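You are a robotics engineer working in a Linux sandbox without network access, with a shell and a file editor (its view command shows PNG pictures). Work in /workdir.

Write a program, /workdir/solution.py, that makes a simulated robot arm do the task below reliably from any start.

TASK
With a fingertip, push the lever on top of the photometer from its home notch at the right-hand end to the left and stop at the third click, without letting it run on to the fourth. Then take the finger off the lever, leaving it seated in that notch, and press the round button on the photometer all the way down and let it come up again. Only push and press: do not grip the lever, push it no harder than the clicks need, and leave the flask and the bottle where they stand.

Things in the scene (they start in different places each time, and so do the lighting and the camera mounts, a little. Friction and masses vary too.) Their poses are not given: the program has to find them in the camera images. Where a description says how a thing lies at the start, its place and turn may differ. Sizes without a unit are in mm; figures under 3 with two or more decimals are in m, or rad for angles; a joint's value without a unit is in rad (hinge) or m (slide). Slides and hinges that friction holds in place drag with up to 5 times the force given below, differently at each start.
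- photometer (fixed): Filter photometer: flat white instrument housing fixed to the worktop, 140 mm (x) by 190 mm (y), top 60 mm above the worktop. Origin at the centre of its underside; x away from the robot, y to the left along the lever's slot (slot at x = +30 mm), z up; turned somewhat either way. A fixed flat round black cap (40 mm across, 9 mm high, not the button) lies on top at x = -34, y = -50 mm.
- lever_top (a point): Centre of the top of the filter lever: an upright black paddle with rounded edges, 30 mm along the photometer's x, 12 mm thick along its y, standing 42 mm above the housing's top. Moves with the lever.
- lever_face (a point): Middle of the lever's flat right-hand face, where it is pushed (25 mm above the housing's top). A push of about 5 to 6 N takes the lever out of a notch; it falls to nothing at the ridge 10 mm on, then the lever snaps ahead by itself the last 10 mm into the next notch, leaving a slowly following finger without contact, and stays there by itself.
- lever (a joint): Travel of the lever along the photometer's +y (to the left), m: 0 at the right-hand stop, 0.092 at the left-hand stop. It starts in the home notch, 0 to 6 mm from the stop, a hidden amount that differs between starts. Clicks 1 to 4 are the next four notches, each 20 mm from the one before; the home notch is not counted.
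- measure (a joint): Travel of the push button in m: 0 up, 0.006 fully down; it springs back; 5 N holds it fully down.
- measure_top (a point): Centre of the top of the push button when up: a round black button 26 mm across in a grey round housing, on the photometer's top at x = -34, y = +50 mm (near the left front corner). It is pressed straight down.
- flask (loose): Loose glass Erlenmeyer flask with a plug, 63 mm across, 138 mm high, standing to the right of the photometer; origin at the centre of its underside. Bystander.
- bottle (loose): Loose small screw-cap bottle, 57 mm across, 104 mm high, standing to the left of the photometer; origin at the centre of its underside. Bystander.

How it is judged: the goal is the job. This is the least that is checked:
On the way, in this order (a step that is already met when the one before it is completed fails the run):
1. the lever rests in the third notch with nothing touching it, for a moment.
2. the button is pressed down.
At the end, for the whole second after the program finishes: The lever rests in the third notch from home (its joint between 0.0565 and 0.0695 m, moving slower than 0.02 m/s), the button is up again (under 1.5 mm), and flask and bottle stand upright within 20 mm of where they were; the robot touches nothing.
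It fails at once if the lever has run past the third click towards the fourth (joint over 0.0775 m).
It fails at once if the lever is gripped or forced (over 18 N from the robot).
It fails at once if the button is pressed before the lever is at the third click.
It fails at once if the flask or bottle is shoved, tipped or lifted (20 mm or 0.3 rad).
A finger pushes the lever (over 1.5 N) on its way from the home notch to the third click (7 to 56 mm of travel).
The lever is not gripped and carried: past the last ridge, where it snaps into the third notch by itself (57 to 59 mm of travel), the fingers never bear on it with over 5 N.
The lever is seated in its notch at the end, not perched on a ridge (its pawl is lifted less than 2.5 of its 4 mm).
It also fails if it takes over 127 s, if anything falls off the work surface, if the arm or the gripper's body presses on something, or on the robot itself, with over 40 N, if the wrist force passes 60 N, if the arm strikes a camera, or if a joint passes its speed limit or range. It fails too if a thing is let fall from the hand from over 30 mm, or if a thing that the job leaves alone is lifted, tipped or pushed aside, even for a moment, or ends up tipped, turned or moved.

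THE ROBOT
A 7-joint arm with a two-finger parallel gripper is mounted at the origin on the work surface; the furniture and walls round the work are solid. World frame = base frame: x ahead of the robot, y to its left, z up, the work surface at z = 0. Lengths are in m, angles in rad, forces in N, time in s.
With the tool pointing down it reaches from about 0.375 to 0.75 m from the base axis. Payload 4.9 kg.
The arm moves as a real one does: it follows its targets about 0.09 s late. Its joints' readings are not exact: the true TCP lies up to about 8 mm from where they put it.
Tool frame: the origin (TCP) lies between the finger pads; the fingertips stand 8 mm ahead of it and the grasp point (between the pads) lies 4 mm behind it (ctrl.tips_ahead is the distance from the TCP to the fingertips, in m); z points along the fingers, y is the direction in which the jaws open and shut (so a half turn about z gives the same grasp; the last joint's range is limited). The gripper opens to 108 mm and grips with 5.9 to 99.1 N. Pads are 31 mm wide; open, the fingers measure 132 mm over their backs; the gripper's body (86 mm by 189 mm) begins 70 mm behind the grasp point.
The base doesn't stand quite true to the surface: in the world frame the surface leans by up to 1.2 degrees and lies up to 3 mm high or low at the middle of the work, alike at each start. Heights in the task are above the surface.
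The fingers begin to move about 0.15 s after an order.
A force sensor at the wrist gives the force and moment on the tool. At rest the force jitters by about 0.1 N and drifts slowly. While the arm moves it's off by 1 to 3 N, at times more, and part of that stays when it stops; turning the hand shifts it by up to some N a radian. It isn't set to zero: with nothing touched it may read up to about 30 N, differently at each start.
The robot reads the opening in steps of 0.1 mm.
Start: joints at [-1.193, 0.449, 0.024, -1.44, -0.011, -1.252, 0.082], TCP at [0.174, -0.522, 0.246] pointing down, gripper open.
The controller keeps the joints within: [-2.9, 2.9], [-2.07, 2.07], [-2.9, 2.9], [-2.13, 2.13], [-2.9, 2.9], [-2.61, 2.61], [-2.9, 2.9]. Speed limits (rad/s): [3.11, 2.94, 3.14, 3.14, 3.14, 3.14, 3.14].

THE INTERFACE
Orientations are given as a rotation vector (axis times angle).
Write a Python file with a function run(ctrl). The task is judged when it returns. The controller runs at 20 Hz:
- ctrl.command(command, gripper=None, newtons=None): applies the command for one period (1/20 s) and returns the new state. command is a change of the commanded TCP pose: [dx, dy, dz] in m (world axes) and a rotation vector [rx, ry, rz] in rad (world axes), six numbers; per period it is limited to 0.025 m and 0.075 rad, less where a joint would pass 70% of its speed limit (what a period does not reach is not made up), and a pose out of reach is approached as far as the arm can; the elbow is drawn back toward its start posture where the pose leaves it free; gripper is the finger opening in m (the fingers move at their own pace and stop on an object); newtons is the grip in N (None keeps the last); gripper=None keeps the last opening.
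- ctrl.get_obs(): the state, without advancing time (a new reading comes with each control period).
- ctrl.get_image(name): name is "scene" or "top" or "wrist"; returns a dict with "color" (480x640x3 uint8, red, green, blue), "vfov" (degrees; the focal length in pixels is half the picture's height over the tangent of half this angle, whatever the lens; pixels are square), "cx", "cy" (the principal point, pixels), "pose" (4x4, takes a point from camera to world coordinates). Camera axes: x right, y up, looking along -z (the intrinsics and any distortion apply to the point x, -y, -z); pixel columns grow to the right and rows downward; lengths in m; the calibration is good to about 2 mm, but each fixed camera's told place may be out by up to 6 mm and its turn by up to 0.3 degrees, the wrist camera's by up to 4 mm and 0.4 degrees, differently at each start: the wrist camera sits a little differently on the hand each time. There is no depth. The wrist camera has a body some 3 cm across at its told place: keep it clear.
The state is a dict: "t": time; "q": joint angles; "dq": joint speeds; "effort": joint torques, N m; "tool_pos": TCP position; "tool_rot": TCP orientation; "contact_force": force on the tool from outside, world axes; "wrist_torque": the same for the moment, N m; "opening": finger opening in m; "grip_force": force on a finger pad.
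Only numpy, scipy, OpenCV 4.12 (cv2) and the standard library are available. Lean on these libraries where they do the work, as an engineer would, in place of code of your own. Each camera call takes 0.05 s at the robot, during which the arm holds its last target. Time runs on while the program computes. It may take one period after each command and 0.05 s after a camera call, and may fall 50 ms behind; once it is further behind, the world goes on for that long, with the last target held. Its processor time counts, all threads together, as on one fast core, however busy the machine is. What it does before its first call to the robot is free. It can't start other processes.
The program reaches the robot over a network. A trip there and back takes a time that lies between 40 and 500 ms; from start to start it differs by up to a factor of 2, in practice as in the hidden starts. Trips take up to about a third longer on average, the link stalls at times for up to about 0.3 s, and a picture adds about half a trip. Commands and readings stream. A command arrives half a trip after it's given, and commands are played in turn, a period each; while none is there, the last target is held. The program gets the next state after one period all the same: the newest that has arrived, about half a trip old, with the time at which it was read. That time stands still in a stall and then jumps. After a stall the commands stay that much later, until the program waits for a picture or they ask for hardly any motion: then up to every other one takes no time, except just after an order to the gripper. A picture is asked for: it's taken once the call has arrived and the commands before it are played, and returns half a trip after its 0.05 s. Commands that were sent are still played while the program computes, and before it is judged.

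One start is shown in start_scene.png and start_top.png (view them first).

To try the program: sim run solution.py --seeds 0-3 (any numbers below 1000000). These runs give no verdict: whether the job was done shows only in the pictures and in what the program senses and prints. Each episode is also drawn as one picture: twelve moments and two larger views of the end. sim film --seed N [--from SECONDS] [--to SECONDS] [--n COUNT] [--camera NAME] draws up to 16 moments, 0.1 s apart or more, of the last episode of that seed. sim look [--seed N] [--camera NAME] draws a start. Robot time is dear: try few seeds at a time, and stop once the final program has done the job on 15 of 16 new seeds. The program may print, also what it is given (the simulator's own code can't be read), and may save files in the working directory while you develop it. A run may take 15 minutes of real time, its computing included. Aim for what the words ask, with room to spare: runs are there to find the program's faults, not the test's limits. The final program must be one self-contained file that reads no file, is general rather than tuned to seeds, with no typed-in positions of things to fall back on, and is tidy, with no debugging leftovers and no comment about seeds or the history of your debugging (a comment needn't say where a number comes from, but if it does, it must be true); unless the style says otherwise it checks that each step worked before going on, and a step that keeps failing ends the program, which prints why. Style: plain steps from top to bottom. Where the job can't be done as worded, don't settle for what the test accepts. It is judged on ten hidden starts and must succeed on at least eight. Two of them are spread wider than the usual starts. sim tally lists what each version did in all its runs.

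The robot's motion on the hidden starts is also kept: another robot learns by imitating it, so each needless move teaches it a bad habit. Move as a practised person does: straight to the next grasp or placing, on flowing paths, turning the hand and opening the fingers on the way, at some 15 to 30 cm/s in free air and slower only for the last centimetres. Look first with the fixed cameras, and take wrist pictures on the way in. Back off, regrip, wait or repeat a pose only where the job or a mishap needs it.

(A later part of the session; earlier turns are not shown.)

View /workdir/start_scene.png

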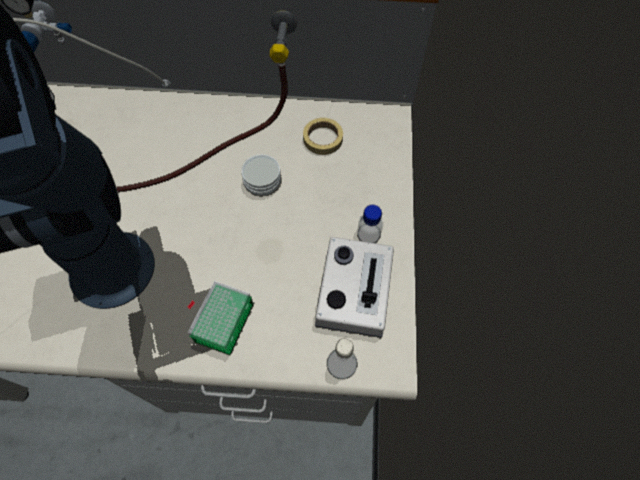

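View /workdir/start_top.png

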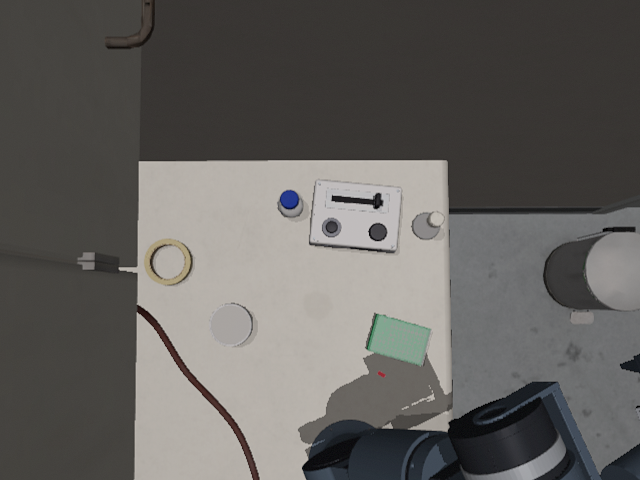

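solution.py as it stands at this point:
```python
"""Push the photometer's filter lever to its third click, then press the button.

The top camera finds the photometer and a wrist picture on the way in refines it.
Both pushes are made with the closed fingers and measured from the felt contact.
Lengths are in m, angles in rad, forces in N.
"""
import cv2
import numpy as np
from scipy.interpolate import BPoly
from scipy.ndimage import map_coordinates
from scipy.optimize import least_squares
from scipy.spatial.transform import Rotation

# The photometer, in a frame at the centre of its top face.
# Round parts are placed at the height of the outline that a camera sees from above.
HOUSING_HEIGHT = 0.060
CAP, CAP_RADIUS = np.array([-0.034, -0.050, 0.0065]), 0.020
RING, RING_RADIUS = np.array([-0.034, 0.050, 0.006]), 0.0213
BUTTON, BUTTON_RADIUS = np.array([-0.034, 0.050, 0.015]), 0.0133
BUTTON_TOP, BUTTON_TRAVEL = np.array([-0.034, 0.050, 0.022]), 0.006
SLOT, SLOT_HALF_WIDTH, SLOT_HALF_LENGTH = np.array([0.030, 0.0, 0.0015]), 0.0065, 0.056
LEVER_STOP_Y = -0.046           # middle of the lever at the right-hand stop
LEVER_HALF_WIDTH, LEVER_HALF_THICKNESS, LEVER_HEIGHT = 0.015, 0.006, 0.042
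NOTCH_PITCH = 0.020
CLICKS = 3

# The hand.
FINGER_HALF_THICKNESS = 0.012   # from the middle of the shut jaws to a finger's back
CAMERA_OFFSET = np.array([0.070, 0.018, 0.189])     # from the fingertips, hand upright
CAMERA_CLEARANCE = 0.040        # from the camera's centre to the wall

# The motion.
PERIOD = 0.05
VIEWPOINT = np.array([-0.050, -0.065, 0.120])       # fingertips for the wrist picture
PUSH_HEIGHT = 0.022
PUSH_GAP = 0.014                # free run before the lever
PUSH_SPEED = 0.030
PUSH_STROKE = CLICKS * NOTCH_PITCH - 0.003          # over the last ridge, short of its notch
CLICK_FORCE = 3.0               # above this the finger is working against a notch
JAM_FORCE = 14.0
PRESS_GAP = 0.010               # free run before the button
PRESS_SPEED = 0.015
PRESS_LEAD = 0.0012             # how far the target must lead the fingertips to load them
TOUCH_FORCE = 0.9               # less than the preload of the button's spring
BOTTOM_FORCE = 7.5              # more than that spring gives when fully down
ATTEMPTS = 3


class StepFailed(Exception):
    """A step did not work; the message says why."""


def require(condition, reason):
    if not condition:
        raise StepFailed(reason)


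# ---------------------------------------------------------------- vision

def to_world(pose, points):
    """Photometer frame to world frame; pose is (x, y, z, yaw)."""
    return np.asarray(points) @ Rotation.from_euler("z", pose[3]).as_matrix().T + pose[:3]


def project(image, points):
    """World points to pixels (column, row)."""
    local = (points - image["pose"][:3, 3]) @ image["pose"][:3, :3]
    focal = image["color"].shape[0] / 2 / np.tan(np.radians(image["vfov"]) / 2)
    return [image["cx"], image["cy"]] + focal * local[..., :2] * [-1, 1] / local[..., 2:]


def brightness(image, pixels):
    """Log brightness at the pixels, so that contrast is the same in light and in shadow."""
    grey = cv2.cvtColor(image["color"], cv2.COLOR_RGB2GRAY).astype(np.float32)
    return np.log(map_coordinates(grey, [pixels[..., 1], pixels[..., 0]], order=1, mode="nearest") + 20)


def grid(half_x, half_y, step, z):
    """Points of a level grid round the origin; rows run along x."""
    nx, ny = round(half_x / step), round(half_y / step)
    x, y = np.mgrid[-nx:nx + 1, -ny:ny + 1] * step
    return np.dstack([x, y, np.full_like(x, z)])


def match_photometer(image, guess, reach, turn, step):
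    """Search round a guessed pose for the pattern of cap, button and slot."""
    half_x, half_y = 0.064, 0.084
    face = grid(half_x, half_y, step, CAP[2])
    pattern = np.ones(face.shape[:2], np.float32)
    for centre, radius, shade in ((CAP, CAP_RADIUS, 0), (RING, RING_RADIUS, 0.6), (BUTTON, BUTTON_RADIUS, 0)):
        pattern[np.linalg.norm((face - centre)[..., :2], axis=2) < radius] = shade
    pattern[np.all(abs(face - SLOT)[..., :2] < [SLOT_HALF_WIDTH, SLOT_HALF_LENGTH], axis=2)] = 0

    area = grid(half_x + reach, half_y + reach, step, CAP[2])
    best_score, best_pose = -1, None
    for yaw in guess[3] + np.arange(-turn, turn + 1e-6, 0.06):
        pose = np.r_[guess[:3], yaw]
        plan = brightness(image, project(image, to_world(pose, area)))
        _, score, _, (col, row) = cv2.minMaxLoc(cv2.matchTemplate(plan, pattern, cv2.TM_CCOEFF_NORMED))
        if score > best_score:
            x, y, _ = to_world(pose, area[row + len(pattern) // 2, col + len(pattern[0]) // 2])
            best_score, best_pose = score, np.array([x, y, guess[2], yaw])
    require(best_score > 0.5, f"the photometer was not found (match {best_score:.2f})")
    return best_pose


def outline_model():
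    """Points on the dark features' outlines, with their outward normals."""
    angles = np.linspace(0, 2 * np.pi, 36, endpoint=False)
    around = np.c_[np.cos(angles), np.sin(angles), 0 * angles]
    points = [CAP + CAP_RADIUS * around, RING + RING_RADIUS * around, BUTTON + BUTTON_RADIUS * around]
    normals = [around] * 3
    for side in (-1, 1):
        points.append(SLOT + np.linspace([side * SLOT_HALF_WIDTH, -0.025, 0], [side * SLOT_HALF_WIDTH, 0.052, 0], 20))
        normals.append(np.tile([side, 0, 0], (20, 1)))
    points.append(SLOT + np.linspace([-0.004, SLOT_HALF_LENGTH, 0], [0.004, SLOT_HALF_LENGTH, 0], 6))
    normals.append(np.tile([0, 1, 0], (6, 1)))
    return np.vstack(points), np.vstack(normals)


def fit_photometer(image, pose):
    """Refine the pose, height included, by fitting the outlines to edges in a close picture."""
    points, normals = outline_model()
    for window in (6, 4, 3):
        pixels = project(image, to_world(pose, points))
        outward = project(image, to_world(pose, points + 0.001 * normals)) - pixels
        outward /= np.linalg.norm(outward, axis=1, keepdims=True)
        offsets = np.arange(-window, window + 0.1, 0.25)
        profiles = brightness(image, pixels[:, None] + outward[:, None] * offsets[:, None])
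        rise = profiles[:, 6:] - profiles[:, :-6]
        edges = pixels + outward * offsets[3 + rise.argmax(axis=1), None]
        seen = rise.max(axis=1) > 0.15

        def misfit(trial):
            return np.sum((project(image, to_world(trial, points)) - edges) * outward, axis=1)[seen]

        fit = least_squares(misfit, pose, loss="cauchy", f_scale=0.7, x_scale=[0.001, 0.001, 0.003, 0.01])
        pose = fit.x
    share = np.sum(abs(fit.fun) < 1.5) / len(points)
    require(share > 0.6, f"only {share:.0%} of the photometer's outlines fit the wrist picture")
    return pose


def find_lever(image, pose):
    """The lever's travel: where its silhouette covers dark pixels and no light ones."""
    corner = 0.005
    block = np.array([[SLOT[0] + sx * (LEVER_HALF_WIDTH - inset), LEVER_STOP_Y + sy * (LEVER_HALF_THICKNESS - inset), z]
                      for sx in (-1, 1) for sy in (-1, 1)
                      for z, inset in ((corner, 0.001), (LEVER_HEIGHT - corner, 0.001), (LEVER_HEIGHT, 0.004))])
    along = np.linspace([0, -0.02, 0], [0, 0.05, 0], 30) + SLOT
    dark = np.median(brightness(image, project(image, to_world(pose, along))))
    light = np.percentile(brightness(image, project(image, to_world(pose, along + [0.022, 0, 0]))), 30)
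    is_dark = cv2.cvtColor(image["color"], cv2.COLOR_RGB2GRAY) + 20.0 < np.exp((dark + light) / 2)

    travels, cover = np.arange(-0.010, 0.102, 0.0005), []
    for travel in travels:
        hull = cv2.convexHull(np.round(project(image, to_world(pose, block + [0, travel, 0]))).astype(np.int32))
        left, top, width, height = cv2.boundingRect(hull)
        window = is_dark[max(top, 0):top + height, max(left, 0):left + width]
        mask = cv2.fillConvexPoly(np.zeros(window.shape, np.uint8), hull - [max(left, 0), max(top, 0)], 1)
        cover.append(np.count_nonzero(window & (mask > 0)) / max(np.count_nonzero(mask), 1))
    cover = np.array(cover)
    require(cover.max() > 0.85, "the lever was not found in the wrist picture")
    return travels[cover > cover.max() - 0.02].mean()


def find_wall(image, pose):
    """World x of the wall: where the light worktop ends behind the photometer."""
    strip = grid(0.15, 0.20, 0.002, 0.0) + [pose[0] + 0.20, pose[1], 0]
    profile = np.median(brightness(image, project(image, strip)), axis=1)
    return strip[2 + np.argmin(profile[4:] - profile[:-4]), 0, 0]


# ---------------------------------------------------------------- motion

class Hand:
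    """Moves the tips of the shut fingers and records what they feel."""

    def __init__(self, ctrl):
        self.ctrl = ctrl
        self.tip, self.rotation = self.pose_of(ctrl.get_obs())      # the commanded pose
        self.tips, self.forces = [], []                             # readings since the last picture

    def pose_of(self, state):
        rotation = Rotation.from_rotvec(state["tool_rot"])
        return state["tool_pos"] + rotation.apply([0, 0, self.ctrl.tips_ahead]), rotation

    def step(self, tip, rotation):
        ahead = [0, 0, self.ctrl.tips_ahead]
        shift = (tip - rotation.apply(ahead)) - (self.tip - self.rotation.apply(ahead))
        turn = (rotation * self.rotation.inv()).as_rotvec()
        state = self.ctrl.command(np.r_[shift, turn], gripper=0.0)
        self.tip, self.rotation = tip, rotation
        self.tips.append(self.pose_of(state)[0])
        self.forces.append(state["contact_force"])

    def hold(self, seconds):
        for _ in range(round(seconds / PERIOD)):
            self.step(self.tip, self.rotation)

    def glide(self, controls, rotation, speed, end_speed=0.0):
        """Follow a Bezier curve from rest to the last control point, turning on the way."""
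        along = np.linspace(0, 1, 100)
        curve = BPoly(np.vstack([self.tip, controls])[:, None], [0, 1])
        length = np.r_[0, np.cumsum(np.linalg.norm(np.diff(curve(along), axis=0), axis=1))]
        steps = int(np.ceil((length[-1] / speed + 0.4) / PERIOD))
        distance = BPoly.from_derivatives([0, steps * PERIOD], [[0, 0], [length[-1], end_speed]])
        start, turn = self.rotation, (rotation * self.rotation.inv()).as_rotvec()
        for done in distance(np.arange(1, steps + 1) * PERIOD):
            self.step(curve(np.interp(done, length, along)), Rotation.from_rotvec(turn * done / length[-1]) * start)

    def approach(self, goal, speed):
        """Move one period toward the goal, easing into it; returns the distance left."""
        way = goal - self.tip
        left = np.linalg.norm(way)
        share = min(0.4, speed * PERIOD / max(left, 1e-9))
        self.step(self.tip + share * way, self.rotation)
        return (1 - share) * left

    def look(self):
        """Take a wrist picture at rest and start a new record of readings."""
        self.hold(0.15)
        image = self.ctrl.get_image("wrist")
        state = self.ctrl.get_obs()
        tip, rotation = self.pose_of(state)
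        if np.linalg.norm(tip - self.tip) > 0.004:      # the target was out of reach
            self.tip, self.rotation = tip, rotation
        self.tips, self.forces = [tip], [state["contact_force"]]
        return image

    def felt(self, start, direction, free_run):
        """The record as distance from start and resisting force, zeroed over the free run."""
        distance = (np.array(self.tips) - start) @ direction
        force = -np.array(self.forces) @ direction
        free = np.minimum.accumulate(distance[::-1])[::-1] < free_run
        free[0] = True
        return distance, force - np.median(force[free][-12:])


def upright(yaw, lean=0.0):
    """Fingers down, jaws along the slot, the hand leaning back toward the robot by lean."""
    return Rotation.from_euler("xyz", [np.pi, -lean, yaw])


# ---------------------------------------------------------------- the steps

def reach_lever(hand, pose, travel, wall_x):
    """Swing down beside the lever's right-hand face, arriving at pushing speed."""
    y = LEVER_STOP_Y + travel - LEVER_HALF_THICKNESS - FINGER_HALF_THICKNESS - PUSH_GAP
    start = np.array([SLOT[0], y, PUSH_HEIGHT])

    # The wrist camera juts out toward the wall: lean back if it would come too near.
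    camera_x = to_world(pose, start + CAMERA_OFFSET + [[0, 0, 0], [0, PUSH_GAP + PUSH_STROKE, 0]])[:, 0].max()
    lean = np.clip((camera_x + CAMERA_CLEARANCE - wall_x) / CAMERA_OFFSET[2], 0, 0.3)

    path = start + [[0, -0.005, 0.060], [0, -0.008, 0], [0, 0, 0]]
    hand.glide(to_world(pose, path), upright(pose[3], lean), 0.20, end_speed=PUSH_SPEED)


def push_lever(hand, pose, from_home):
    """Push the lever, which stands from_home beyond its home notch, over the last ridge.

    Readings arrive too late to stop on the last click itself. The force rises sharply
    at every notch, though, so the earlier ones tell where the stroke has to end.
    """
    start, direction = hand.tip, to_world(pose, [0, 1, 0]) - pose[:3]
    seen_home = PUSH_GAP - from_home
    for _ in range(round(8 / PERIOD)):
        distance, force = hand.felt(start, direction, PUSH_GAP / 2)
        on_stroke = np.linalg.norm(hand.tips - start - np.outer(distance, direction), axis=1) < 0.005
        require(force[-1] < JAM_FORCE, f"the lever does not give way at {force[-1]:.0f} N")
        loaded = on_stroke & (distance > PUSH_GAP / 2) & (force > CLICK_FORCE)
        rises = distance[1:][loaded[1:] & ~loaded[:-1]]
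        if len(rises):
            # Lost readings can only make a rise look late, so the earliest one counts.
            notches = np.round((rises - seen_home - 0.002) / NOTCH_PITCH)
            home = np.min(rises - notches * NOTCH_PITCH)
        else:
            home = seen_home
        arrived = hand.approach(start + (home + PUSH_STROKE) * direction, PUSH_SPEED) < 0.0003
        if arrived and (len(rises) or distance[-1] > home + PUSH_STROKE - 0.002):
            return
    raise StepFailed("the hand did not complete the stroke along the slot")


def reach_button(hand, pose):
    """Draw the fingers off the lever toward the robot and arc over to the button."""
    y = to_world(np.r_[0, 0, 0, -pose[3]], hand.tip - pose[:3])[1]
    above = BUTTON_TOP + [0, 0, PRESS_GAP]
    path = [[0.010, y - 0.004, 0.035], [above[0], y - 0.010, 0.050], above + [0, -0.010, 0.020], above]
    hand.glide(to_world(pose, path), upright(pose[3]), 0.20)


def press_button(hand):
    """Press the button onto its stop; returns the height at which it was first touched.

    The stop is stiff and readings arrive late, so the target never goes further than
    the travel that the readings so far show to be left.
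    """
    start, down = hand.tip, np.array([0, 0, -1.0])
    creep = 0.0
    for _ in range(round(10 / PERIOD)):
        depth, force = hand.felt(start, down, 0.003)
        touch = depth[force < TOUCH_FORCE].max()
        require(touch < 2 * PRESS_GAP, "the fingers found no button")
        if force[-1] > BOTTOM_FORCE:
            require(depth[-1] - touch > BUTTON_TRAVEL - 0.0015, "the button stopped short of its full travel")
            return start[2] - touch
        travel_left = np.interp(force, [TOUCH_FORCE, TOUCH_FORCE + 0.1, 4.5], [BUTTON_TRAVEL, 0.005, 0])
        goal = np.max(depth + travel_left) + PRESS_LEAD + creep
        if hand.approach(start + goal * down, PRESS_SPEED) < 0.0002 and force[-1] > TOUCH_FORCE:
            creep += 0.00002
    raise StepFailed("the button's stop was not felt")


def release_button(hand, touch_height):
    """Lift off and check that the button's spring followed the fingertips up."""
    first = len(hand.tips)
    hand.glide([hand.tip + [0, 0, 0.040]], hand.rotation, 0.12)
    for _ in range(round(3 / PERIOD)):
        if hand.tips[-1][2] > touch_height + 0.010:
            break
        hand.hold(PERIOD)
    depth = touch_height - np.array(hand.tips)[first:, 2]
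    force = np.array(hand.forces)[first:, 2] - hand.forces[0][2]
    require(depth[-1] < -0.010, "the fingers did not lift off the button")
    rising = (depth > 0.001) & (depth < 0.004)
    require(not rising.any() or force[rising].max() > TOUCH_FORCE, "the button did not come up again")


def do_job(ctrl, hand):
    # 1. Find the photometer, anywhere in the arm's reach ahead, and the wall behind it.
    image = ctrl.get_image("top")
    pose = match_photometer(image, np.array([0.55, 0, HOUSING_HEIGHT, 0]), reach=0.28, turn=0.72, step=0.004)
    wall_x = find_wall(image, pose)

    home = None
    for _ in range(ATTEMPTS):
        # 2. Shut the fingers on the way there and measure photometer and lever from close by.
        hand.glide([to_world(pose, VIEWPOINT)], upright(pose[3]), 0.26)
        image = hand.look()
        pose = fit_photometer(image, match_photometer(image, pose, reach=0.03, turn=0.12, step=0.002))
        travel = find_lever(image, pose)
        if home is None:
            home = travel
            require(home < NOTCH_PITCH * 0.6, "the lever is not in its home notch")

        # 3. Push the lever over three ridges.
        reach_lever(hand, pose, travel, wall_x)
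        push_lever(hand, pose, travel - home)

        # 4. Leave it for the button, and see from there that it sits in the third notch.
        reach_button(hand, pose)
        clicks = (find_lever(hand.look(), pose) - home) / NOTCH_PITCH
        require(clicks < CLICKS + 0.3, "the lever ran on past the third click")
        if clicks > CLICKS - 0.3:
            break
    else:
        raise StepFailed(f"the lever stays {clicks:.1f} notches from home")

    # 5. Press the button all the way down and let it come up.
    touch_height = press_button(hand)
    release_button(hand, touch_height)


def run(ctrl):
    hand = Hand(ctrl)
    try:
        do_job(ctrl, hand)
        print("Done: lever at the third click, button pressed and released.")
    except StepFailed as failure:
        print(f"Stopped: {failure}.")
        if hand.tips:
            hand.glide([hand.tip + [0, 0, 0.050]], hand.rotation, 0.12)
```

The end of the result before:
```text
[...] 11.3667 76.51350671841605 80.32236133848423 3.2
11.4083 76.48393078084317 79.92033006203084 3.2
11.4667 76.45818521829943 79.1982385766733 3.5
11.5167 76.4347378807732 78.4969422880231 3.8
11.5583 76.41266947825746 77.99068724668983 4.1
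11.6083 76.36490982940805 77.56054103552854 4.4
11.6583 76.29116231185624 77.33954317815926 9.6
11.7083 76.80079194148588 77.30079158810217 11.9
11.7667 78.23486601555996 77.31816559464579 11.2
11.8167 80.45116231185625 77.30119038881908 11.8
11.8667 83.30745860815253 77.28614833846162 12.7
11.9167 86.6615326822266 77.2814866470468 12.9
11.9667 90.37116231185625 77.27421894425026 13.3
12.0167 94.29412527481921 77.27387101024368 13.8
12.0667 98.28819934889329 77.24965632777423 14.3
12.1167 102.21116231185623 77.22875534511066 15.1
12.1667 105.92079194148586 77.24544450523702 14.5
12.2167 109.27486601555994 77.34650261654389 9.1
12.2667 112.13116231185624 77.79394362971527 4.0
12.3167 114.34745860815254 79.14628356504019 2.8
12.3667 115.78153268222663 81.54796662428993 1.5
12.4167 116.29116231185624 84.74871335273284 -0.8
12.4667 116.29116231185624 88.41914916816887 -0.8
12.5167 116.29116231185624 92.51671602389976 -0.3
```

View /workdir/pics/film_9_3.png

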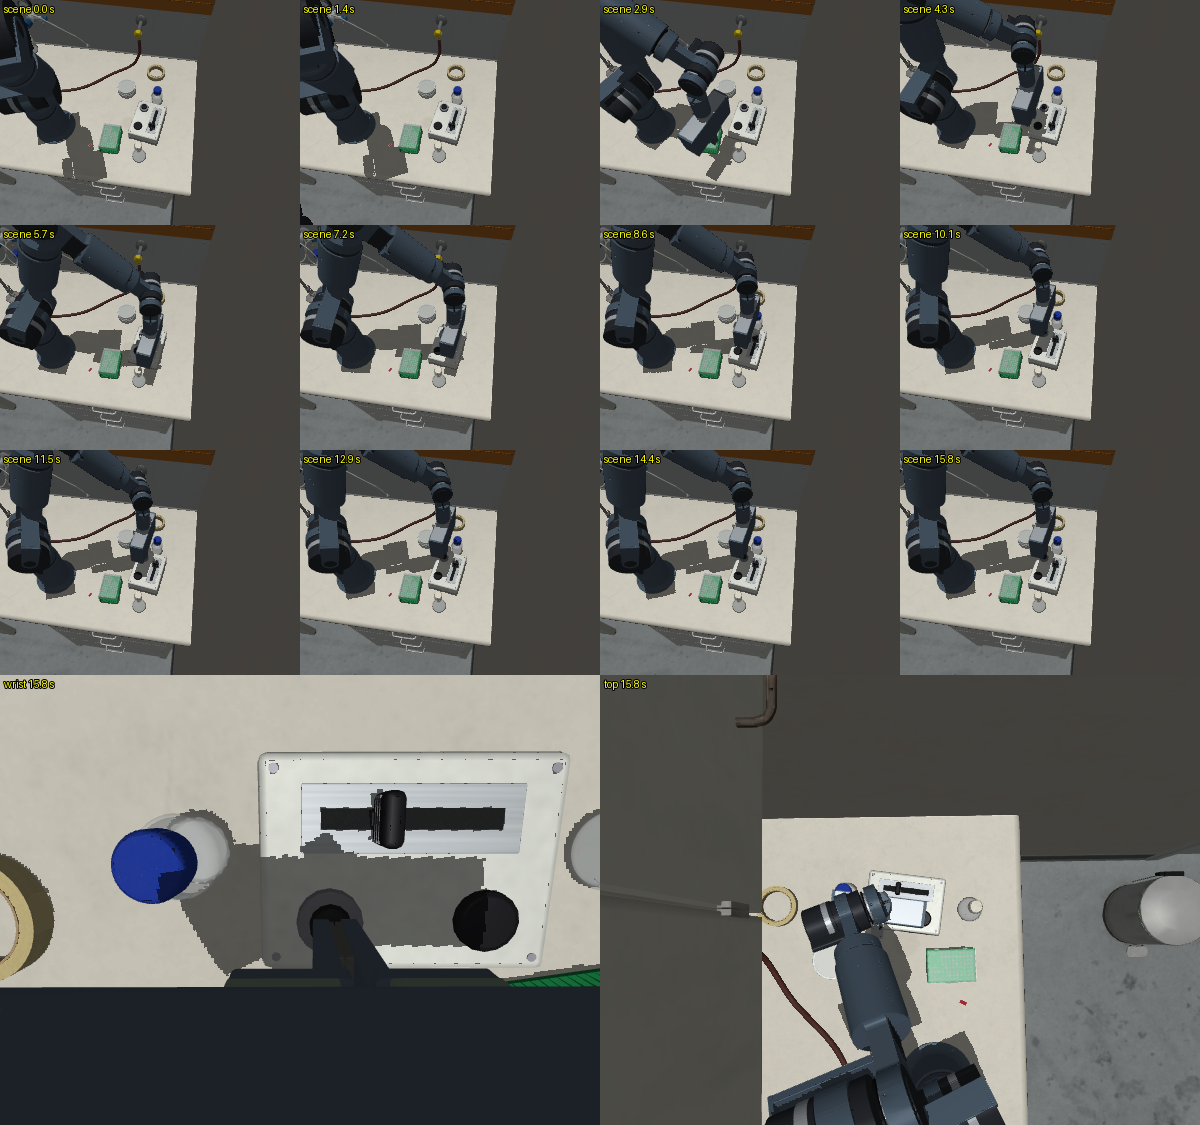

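```bash
cd /workdir; python3 - <<'E'
s=open('solution.py').read()
a=s.index("def find_lever");b=s.index("def find_wall")
s=s[:a]+'''def find_lever(image, pose):
    """The lever's travel: where its silhouette is darkest against its surroundings."""
    paddle = np.array([[SLOT[0] + sx * (LEVER_HALF_WIDTH - inset), LEVER_STOP_Y + sy * (LEVER_HALF_THICKNESS - inset), z]
                       for sx in (-1, 1) for sy in (-1, 1)
                       for z, inset in ((0.005, 0.0), (LEVER_HEIGHT - 0.005, 0.0), (LEVER_HEIGHT, 0.003))])
    shade = log_grey(image)
    travels, contrast = np.arange(-0.010, 0.102, 0.0005), []
    for travel in travels:
        hull = cv2.convexHull(np.round(project(image, to_world(pose, paddle + [0, travel, 0]))).astype(np.int32))
        inside = cv2.fillConvexPoly(np.zeros(shade.shape, np.uint8), hull, 1)
        border = cv2.dilate(inside, np.ones((9, 9), np.uint8)) - inside
        contrast.append(cv2.mean(shade, border)[0] - cv2.mean(shade, inside)[0])
    require(max(contrast) > 0.25, "the lever was not found in the wrist picture")
    return travels[np.argmax(contrast)]


'''+s[b:]
a=s.index("def brightness");b=s.index("def grid")
s=s[:a]+'''def log_grey(image):
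    """Log brightness, so that contrast is much the same in light and in shadow."""
    return cv2.log(cv2.cvtColor(image["color"], cv2.COLOR_RGB2GRAY).astype(np.float32) + 20)


def brightness(image, pixels):
    return map_coordinates(log_grey(image), [pixels[..., 1], pixels[..., 0]], order=1, mode="nearest")


'''+s[b:]
s=s.replace("[-0.050, -0.065, 0.120]","[-0.025, -0.090, 0.120]")
s=s.replace("PRESS_GAP = 0.010","PRESS_GAP = 0.009").replace("PRESS_SPEED = 0.015","PRESS_SPEED = 0.011").replace("PRESS_LEAD = 0.0012","PRESS_LEAD = 0.0008")
s=s.replace("        hand.glide([to_world(pose, VIEWPOINT)], upright(pose[3]), 0.26)\n","        reach_viewpoint(hand, pose)\n")
s=s.replace('''def reach_lever(''','''def reach_viewpoint(hand, pose):
    """Sweep over to the photometer, bowing out where the straight way passes near the base."""
    goal = to_world(pose, VIEWPOINT)
    middle = (hand.tip + goal) / 2
    middle[:2] *= max(1.0, SWEEP_RADIUS / np.linalg.norm(middle[:2]))
    middle[2] = max(hand.tip[2], goal[2])
    hand.glide([middle, goal], upright(pose[3]), 0.26)


def reach_lever(''')
s=s.replace("PUSH_HEIGHT =","SWEEP_RADIUS = 0.45             # nearer the base than this the elbow folds up tight\nPUSH_HEIGHT =",1)
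open('solution.py','w').write(s)
E
cat > chk.py <<'E'
import pickle,glob,time,sys,numpy as np
src=open('solution.py').read().replace('    require(max(contrast)','    Q.append(round(max(contrast),2));Q.append(round(max(np.array(contrast)[abs(travels-travels[np.argmax(contrast)])>.01]),2))\n    require(max(contrast)').replace('    require(share','    Q.append(round(float(share),2))\n    require(share').replace('    require(best_score','    Q.append(round(best_score,2))\n    require(best_score')
Q=[];exec(src)
for f in sorted(glob.glob('d/s_*'))[-int(sys.argv[1]):]:
    L,P,EV=pickle.load(open(f,'rb'));Q.clear();t=time.time()
    p=match_photometer(P[0],np.array([.55,0,.06,0]),.28,.72,.004)
    q=fit_photometer(P[1],match_photometer(P[1],p,.03,.12,.002));t1=time.time()
    print([round(float(find_lever(i,q))*1e3,1) for i in P[1:]],[float(x) for x in Q],round(t1-t,2),round((time.time()-t1)/3,2))
E
python3 chk.py 4; cat solution.py wrap.py > t1.py; sim run t1.py --seeds 4-9 | grep -v drawn; python3 chk.py 6
```

```text
[5.5, 65.0, 65.0] [0.85, 0.78, 0.92, 1.09, 0.44, 1.0, 0.44, 0.99, 0.44] 0.61 0.48
[6.0, 65.5, 65.5] [0.86, 0.88, 1.0, 0.54, 0.3, 0.58, 0.27, 0.56, 0.25] 0.54 0.46
[4.0, 61.5, 61.5] [0.86, 0.83, 0.92, 1.12, 0.47, 1.16, 0.44, 1.13, 0.44] 0.45 0.45
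[3.0, 61.5, 61.5] [0.86, 0.84, 1.0, 1.01, 0.5, 1.06, 0.44, 1.02, 0.45] 0.5 0.46
seed 4: ran (16.04 s, 0.23 s of it while the program computed)
  peaks (forces smoothed over 0.04 s; joint_speed as a share of its limit): {'wrist_N': 11.7, 'joint_speed': 0.19}
  printed:
    Done: lever at the third click, button pressed and released.
    d/s_1799217774350.pkl top [ 0.498  0.049  0.06  -0.3  ] fit [ 0.5061  0.0426  0.0565 -0.3171] wall 0.662 lean [0.0]
    lever [6.0, 65.0] end 65.5 q4min -1.92 T 12.675
    rises [-57.9 -38.  -18.3] pred -58.0 last load 51.6 end 56.7 peak 8.7
    touch 26.7 travel 6.13 peak 11.6 dur 1.95 cmd past 7.06
seed 5: ran (15.84 s, 0.28 s of it while the program computed)
  peaks (forces smoothed over 0.04 s; joint_speed as a share of its limit): {'wrist_N': 15.16, 'joint_speed': 0.19}
  printed:
    Done: lever at the third click, button pressed and released.
    d/s_1799217774272.pkl top [0.458 0.088 0.06  0.   ] fit [ 0.4618  0.0821  0.0576 -0.0357] wall 0.668 lean [0.0]
    lever [5.0, 61.0] end 62.0 q4min -1.96 T 12.6167
    rises [-59.  -39.2 -19.4] pred -59.0 last load 50.3 end 56.4 peak 7.6
    touch 26.1 travel 6.56 peak 15.1 dur 2.2 cmd past 7.56
seed 6: ran (15.8 s, 0.27 s of it while the program computed)
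  peaks (forces smoothed over 0.04 s; joint_speed as a share of its limit): {'wrist_N': 12.0, 'joint_speed': 0.18}
  printed:
    Done: lever at the third click, button pressed and released.
    d/s_1799217773005.pkl top [0.471 0.034 0.06  0.18 ] fit [0.4681 0.0299 0.0624 0.14  ] wall 0.671 lean [0.0]
    lever [5.5, 64.0] end 64.0 q4min -1.98 T 12.575
    rises [-58.  -38.2 -17.9] pred -58.5 last load 49.5 end 56.7 peak 8.0
    touch 21.6 travel 6.42 peak 12.7 dur 2.34 cmd past 7.24
seed 7: ran (15.82 s, 0.27 s of it while the program computed)
  peaks (forces smoothed over 0.04 s; joint_speed as a share of its limit): {'wrist_N': 13.64, 'joint_speed': 0.18}
  printed:
    Done: lever at the third click, button pressed and released.
    d/s_1799217772952.pkl top [0.538 0.044 0.06  0.   ] fit [ 0.5357  0.0403  0.0594 -0.0156] wall 0.672 lean [0.02]
    lever [4.0, 62.5] end 63.0 q4min -1.83 T 12.6833
    rises [-61.2 -41.3 -21.5] pred -60.0 last load 51.0 end 56.6 peak 8.1
    touch 24.0 travel 6.37 peak 13.8 dur 2.39 cmd past 7.43
seed 8: ran (17.09 s, 0.2 s of it while the program computed)
  peaks (forces smoothed over 0.04 s; joint_speed as a share of its limit): {'wrist_N': 13.75, 'joint_speed': 0.18}
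  printed:
    Done: lever at the third click, button pressed and released.
    d/s_1799217818281.pkl top [ 0.533  0.012  0.06  -0.42 ] fit [ 0.5345  0.0081  0.0597 -0.4126] wall 0.667 lean [0.03]
    lever [5.0, 62.5] end 64.0 q4min -1.86 T 13.7167
    rises [-60.  -39.8 -19.8] pred -59.0 last load 48.8 end 56.9 peak 7.4
    touch 24.2 travel 6.74 peak 13.8 dur 2.95 cmd past 7.89
seed 9: ran (16.93 s, 0.26 s of it while the program computed)
  peaks (forces smoothed over 0.04 s; joint_speed as a share of its limit): {'wrist_N': 16.01, 'joint_speed': 0.18}
  printed:
    Done: lever at the third click, button pressed and released.
    d/s_1799217818367.pkl top [0.499 0.074 0.06  0.24 ] fit [0.494  0.0654 0.0604 0.2258] wall 0.677 lean [0.0]
    lever [4.5, 63.5] end 63.5 q4min -1.91 T 13.575
    rises [-57.9 -37.6 -17.7] pred -59.5 last load 49.1 end 56.8 peak 7.9
    touch 23.5 travel 6.65 peak 16.2 dur 2.8 cmd past 7.7
6 run
[4.0, 62.5, 63.0] [0.85, 0.8, 0.89, 0.96, 0.46, 0.96, 0.47, 0.98, 0.46] 0.55 0.48
[5.5, 64.0, 64.0] [0.9, 0.85, 0.88, 1.15, 0.45, 1.06, 0.44, 1.04, 0.44] 0.43 0.46
[5.0, 61.0, 62.0] [0.85, 0.85, 0.89, 1.04, 0.5, 1.02, 0.58, 1.0, 0.49] 0.42 0.44
[6.0, 65.0, 65.5] [0.86, 0.86, 0.88, 0.93, 0.49, 0.79, 0.35, 0.83, 0.34] 0.42 0.45
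[5.0, 62.5, 64.0] [0.84, 0.82, 0.9, 1.02, 0.47, 1.12, 0.55, 1.13, 0.41] 0.43 0.46
[4.5, 63.5, 63.5] [0.86, 0.8, 0.9, 0.65, 0.27, 0.73, 0.34, 0.7, 0.32] 0.47 0.46
```

```bash
cd /workdir; cat > ov.py <<'E'
import pickle,sys,numpy as np
from solution import *
R=[]
for f in sys.argv[1:]:
    L,P,EV=pickle.load(open(f,'rb'))
    p=match_photometer(P[0],np.array([.55,0,.06,0]),.28,.72,.004)
    q=fit_photometer(P[1],match_photometer(P[1],p,.03,.12,.002));row=[]
    for im in P[1:3]:
        t=find_lever(im,q);I=cv2.resize(im['color'][...,::-1],None,fx=2.5,fy=2.5,interpolation=cv2.INTER_CUBIC)
        pad=np.array([[.03+sx*(.015-i),-.046+t+sy*(.006-i),z] for sx in(-1,1) for sy in(-1,1) for z,i in((.005,0),(.037,0),(.042,.003))])
        u=lambda X:np.round((project(im,to_world(q,X))+.5)*2.5-.5).astype(np.int32)
        cv2.polylines(I,[cv2.convexHull(u(pad))],1,(0,255,0))
        for x in u(outline_model()[0]):cv2.circle(I,tuple(map(int,x)),1,(0,0,255),-1)
        c=u(np.zeros(3));x0=max(c[0]-450,0);y0=max(c[1]-330,0);row.append(I[y0:y0+550,x0:x0+900])
    R.append(np.hstack(row))
cv2.imwrite('m.png',np.vstack(R))
E
python3 ov.py d/s_1799217774272.pkl d/s_1799217818281.pkl d/s_1799217774350.pkl
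```

View /workdir/m.png

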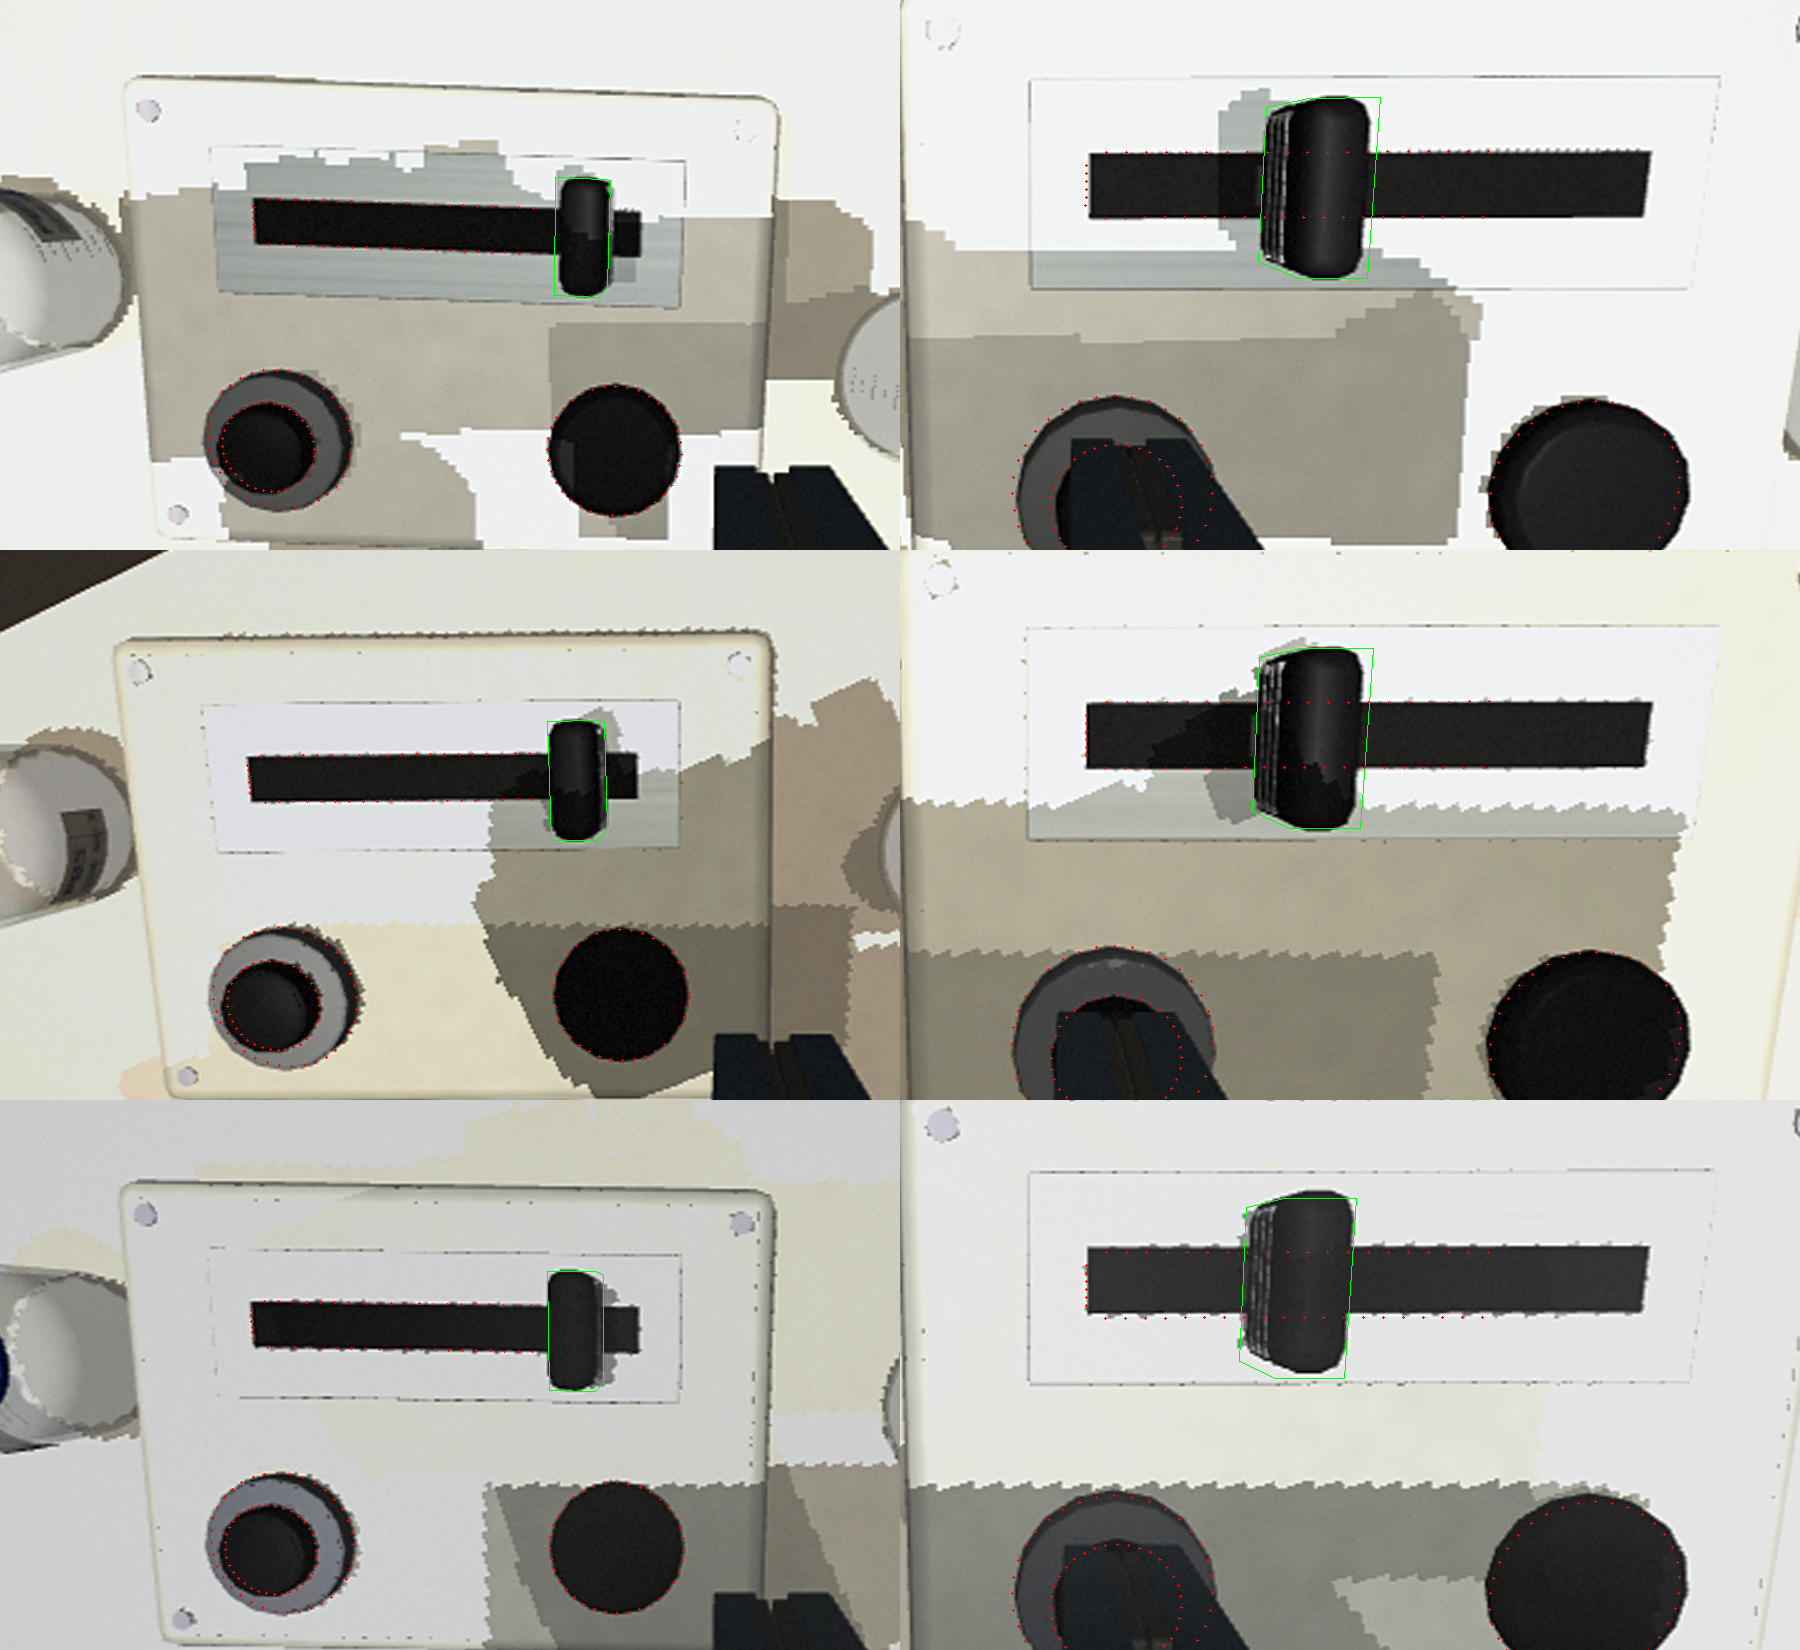

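```bash
cd /workdir; python3 - <<'E'
s=open('solution.py').read()
a=s.index("# Round parts are");b=s.index("BUTTON_TOP,")
s=s[:a]+'''# Round parts as upright cylinders: x, y, radius, z of the foot, z of the upper edge.
CAP = (-0.034, -0.050, 0.020, 0.0, 0.008)
RING = (-0.034, 0.050, 0.021, 0.0, 0.008)
BUTTON = (-0.034, 0.050, 0.013, 0.010, 0.020)
'''+s[b:]
s=s.replace("half_x, half_y = 0.064, 0.084","half_x, half_y, height = 0.064, 0.084, 0.006").replace("step, CAP[2])","step, height)")
s=s.replace('''    for centre, radius, shade in ((CAP, CAP_RADIUS, 0), (RING, RING_RADIUS, 0.6), (BUTTON, BUTTON_RADIUS, 0)):
        pattern[np.linalg.norm((face - centre)[..., :2], axis=2) < radius] = shade
''','''    for (x, y, radius, _, _), shade in ((CAP, 0), (RING, 0.6), (BUTTON, 0)):
        pattern[np.hypot(face[..., 0] - x, face[..., 1] - y) < radius] = shade
''')
s=s.replace('''def outline_model():
    """Points on the dark features' outlines, with their outward normals."""''','''def outline_model(eye):
    """Points on the dark features' outlines as seen from eye, with their outward normals."""''')
s=s.replace('''    points = [CAP + CAP_RADIUS * around, RING + RING_RADIUS * around, BUTTON + BUTTON_RADIUS * around]
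    normals = [around] * 3
''','''    points, normals = [], []
    for x, y, radius, foot, upper in (CAP, RING, BUTTON):
        rim = [x, y, 0] + radius * around
        rim[:, 2] = np.where(np.sum((eye - rim) * around, axis=1) > 0, foot, upper)
        points.append(rim)
        normals.append(around)
''')
s=s.replace("outline_model()\n",'outline_model(to_photometer(pose, image["pose"][:3, 3]))\n')
s=s.replace('''def project(''','''def to_photometer(pose, point):
    return Rotation.from_euler("z", -pose[3]).apply(point - pose[:3])


def project(''')
s=s.replace("to_world(np.r_[0, 0, 0, -pose[3]], hand.tip - pose[:3])[1]","to_photometer(pose, hand.tip)[1]")
a=s.index("    paddle = np");b=s.index("    require(max(contrast)")
s=s[:a]+'''    paddle = np.array([[sx * (LEVER_HALF_WIDTH - inset), sy * (LEVER_HALF_THICKNESS - inset), z]
                       for z, inset in ((0.006, 0.001), (LEVER_HEIGHT - 0.005, 0.0005), (LEVER_HEIGHT, 0.003))
                       for sx in (-1, 1) for sy in (-1, 1)]) + [SLOT[0], LEVER_STOP_Y, 0]
    shade = log_grey(image)
    travels, contrast = np.arange(-0.010, 0.102, 0.001), []
    for travel in travels:
        corners = np.round(project(image, to_world(pose, paddle + [0, travel, 0]))).astype(np.int32)
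        low, high = corners.min(axis=0) - 5, corners.max(axis=0) + 6
        require(low.min() >= 0 and np.all(high[::-1] <= shade.shape), "the slot is not all in the wrist picture")
        patch = shade[low[1]:high[1], low[0]:high[0]]
        inside = cv2.fillConvexPoly(np.zeros(patch.shape, np.uint8), cv2.convexHull(corners - low), 1)
        border = cv2.dilate(inside, np.ones((9, 9), np.uint8)) - inside
        contrast.append(patch[border > 0].mean() - patch[inside > 0].mean())
'''+s[b:]
open('solution.py','w').write(s)
E
cat > cal.py <<'E'
import pickle,glob,numpy as np,solution as S
from solution import *
ims=[];touch=[]
for f in sorted(glob.glob('d/s_*')):
    L,P,EV=pickle.load(open(f,'rb'));ims.append((P[1],[e for e in EV if e[0]=='fit_photometer'][0][3]));touch.append([e for e in EV if e[0]=='press_button'][0][3])
D=pickle.load(open(glob.glob('d/h_*')[0],'rb'));ims+=[(D[n],np.array([.5357,.0405,.06,-.015])) for n in('awrist','bwrist')]
def setp(p):
    S.CAP=(-.034,-.05,p[0],0,p[1]);S.RING=(-.034,.05,p[2],0,p[3]);S.BUTTON=(-.034,.05,p[4],p[5],p[6]);S.SLOT_HALF_WIDTH=p[7];S.SLOT_HALF_LENGTH=p[8];S.SLOT=np.array([.03,0,p[9]])
p=np.array([.02,.008,.021,.008,.013,.01,.02,.0065,.056,.0015])
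for it in range(2):
    setp(p);obs=[];ps=[]
    for im,q in ims:
        q=fit_photometer(im,q);eye=to_photometer(q,im['pose'][:3,3]);pts,n=outline_model(eye)
        px=project(im,to_world(q,pts));o=project(im,to_world(q,pts+.001*n))-px;o/=np.linalg.norm(o,axis=1,keepdims=True)
        off=np.arange(-3,3.1,.25);pr=brightness(im,px[:,None]+o[:,None]*off[:,None]);r=pr[:,6:]-pr[:,:-6]
        obs.append((im,eye,px+o*off[3+r.argmax(1),None],o,r.max(1)>.15));ps.append(q)
    print(((np.array(touch)-np.array(ps)[:-2,2])*1e3).round(1))
    def f(x):
        setp(x[:10]);return np.concatenate([np.sum((project(im,to_world(q,outline_model(eye)[0]))-e)*o,1)[s] for (im,eye,e,o,s),q in zip(obs,x[10:].reshape(-1,4))])
    r=least_squares(f,np.r_[p,np.ravel(ps)],loss='cauchy',f_scale=.5,x_scale=.001,max_nfev=15);p=r.x[:10];print((p*1e3).round(2),np.median(abs(r.fun)))
E
python3 cal.py; python3 chk.py 10
```

```text
[22.4 23.3 23.5 24.9 23.8 21.9 26.8 27.1 24.5 23.3]
[19.61  5.17 20.73  7.8  12.6   9.74 17.49  6.47 55.92 -1.76] 0.16281538243281027
[19.4 21.  20.2 21.9 20.6 18.1 23.2 23.9 21.1 20.2]
[19.62  5.27 20.72  8.12 12.63  9.95 17.6   6.47 55.92 -1.52] 0.2175985225628045
[6.0, 64.0, 64.0] [0.85, 0.78, 0.96, 1.0499999523162842, 0.46000000834465027, 0.8799999952316284, 0.44999998807907104, 0.8700000047683716, 0.44999998807907104] 0.56 0.04
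[6.0, 65.0, 65.0] [0.86, 0.88, 1.0, 0.5299999713897705, 0.30000001192092896, 0.550000011920929, 0.25, 0.550000011920929, 0.23999999463558197] 0.28 0.02
[4.0, 62.0, 62.0] [0.86, 0.83, 0.97, 1.090000033378601, 0.5, 1.090000033378601, 0.44999998807907104, 1.1100000143051147, 0.44999998807907104] 0.26 0.03
[3.0, 62.0, 62.0] [0.86, 0.84, 0.99, 1.0, 0.5099999904632568, 1.090000033378601, 0.4699999988079071, 1.0700000524520874, 0.4699999988079071] 0.3 0.02
[4.0, 62.0, 62.0] [0.85, 0.8, 0.9, 0.8999999761581421, 0.46000000834465027, 0.8600000143051147, 0.46000000834465027, 0.9100000262260437, 0.47999998927116394] 0.33 0.03
[5.0, 63.0, 63.0] [0.9, 0.85, 0.84, 1.159999966621399, 0.47999998927116394, 1.0099999904632568, 0.46000000834465027, 1.0399999618530273, 0.46000000834465027] 0.45 0.05
[4.0, 61.0, 61.0] [0.85, 0.86, 0.88, 1.090000033378601, 0.49000000953674316, 1.059999942779541, 0.5099999904632568, 1.0299999713897705, 0.4699999988079071] 0.5 0.04
[7.0, 65.0, 65.0] [0.86, 0.86, 0.94, 0.8999999761581421, 0.5099999904632568, 0.7300000190734863, 0.3499999940395355, 0.7599999904632568, 0.36000001430511475] 0.38 0.04
[5.0, 63.0, 63.0] [0.84, 0.82, 0.91, 1.0800000429153442, 0.46000000834465027, 1.100000023841858, 0.41999998688697815, 1.1699999570846558, 0.41999998688697815] 0.42 0.04
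[4.0, 63.0, 62.0] [0.86, 0.8, 0.94, 0.6399999856948853, 0.2800000011920929, 0.6899999976158142, 0.3499999940395355, 0.6700000166893005, 0.3400000035762787] 0.46 0.04
```

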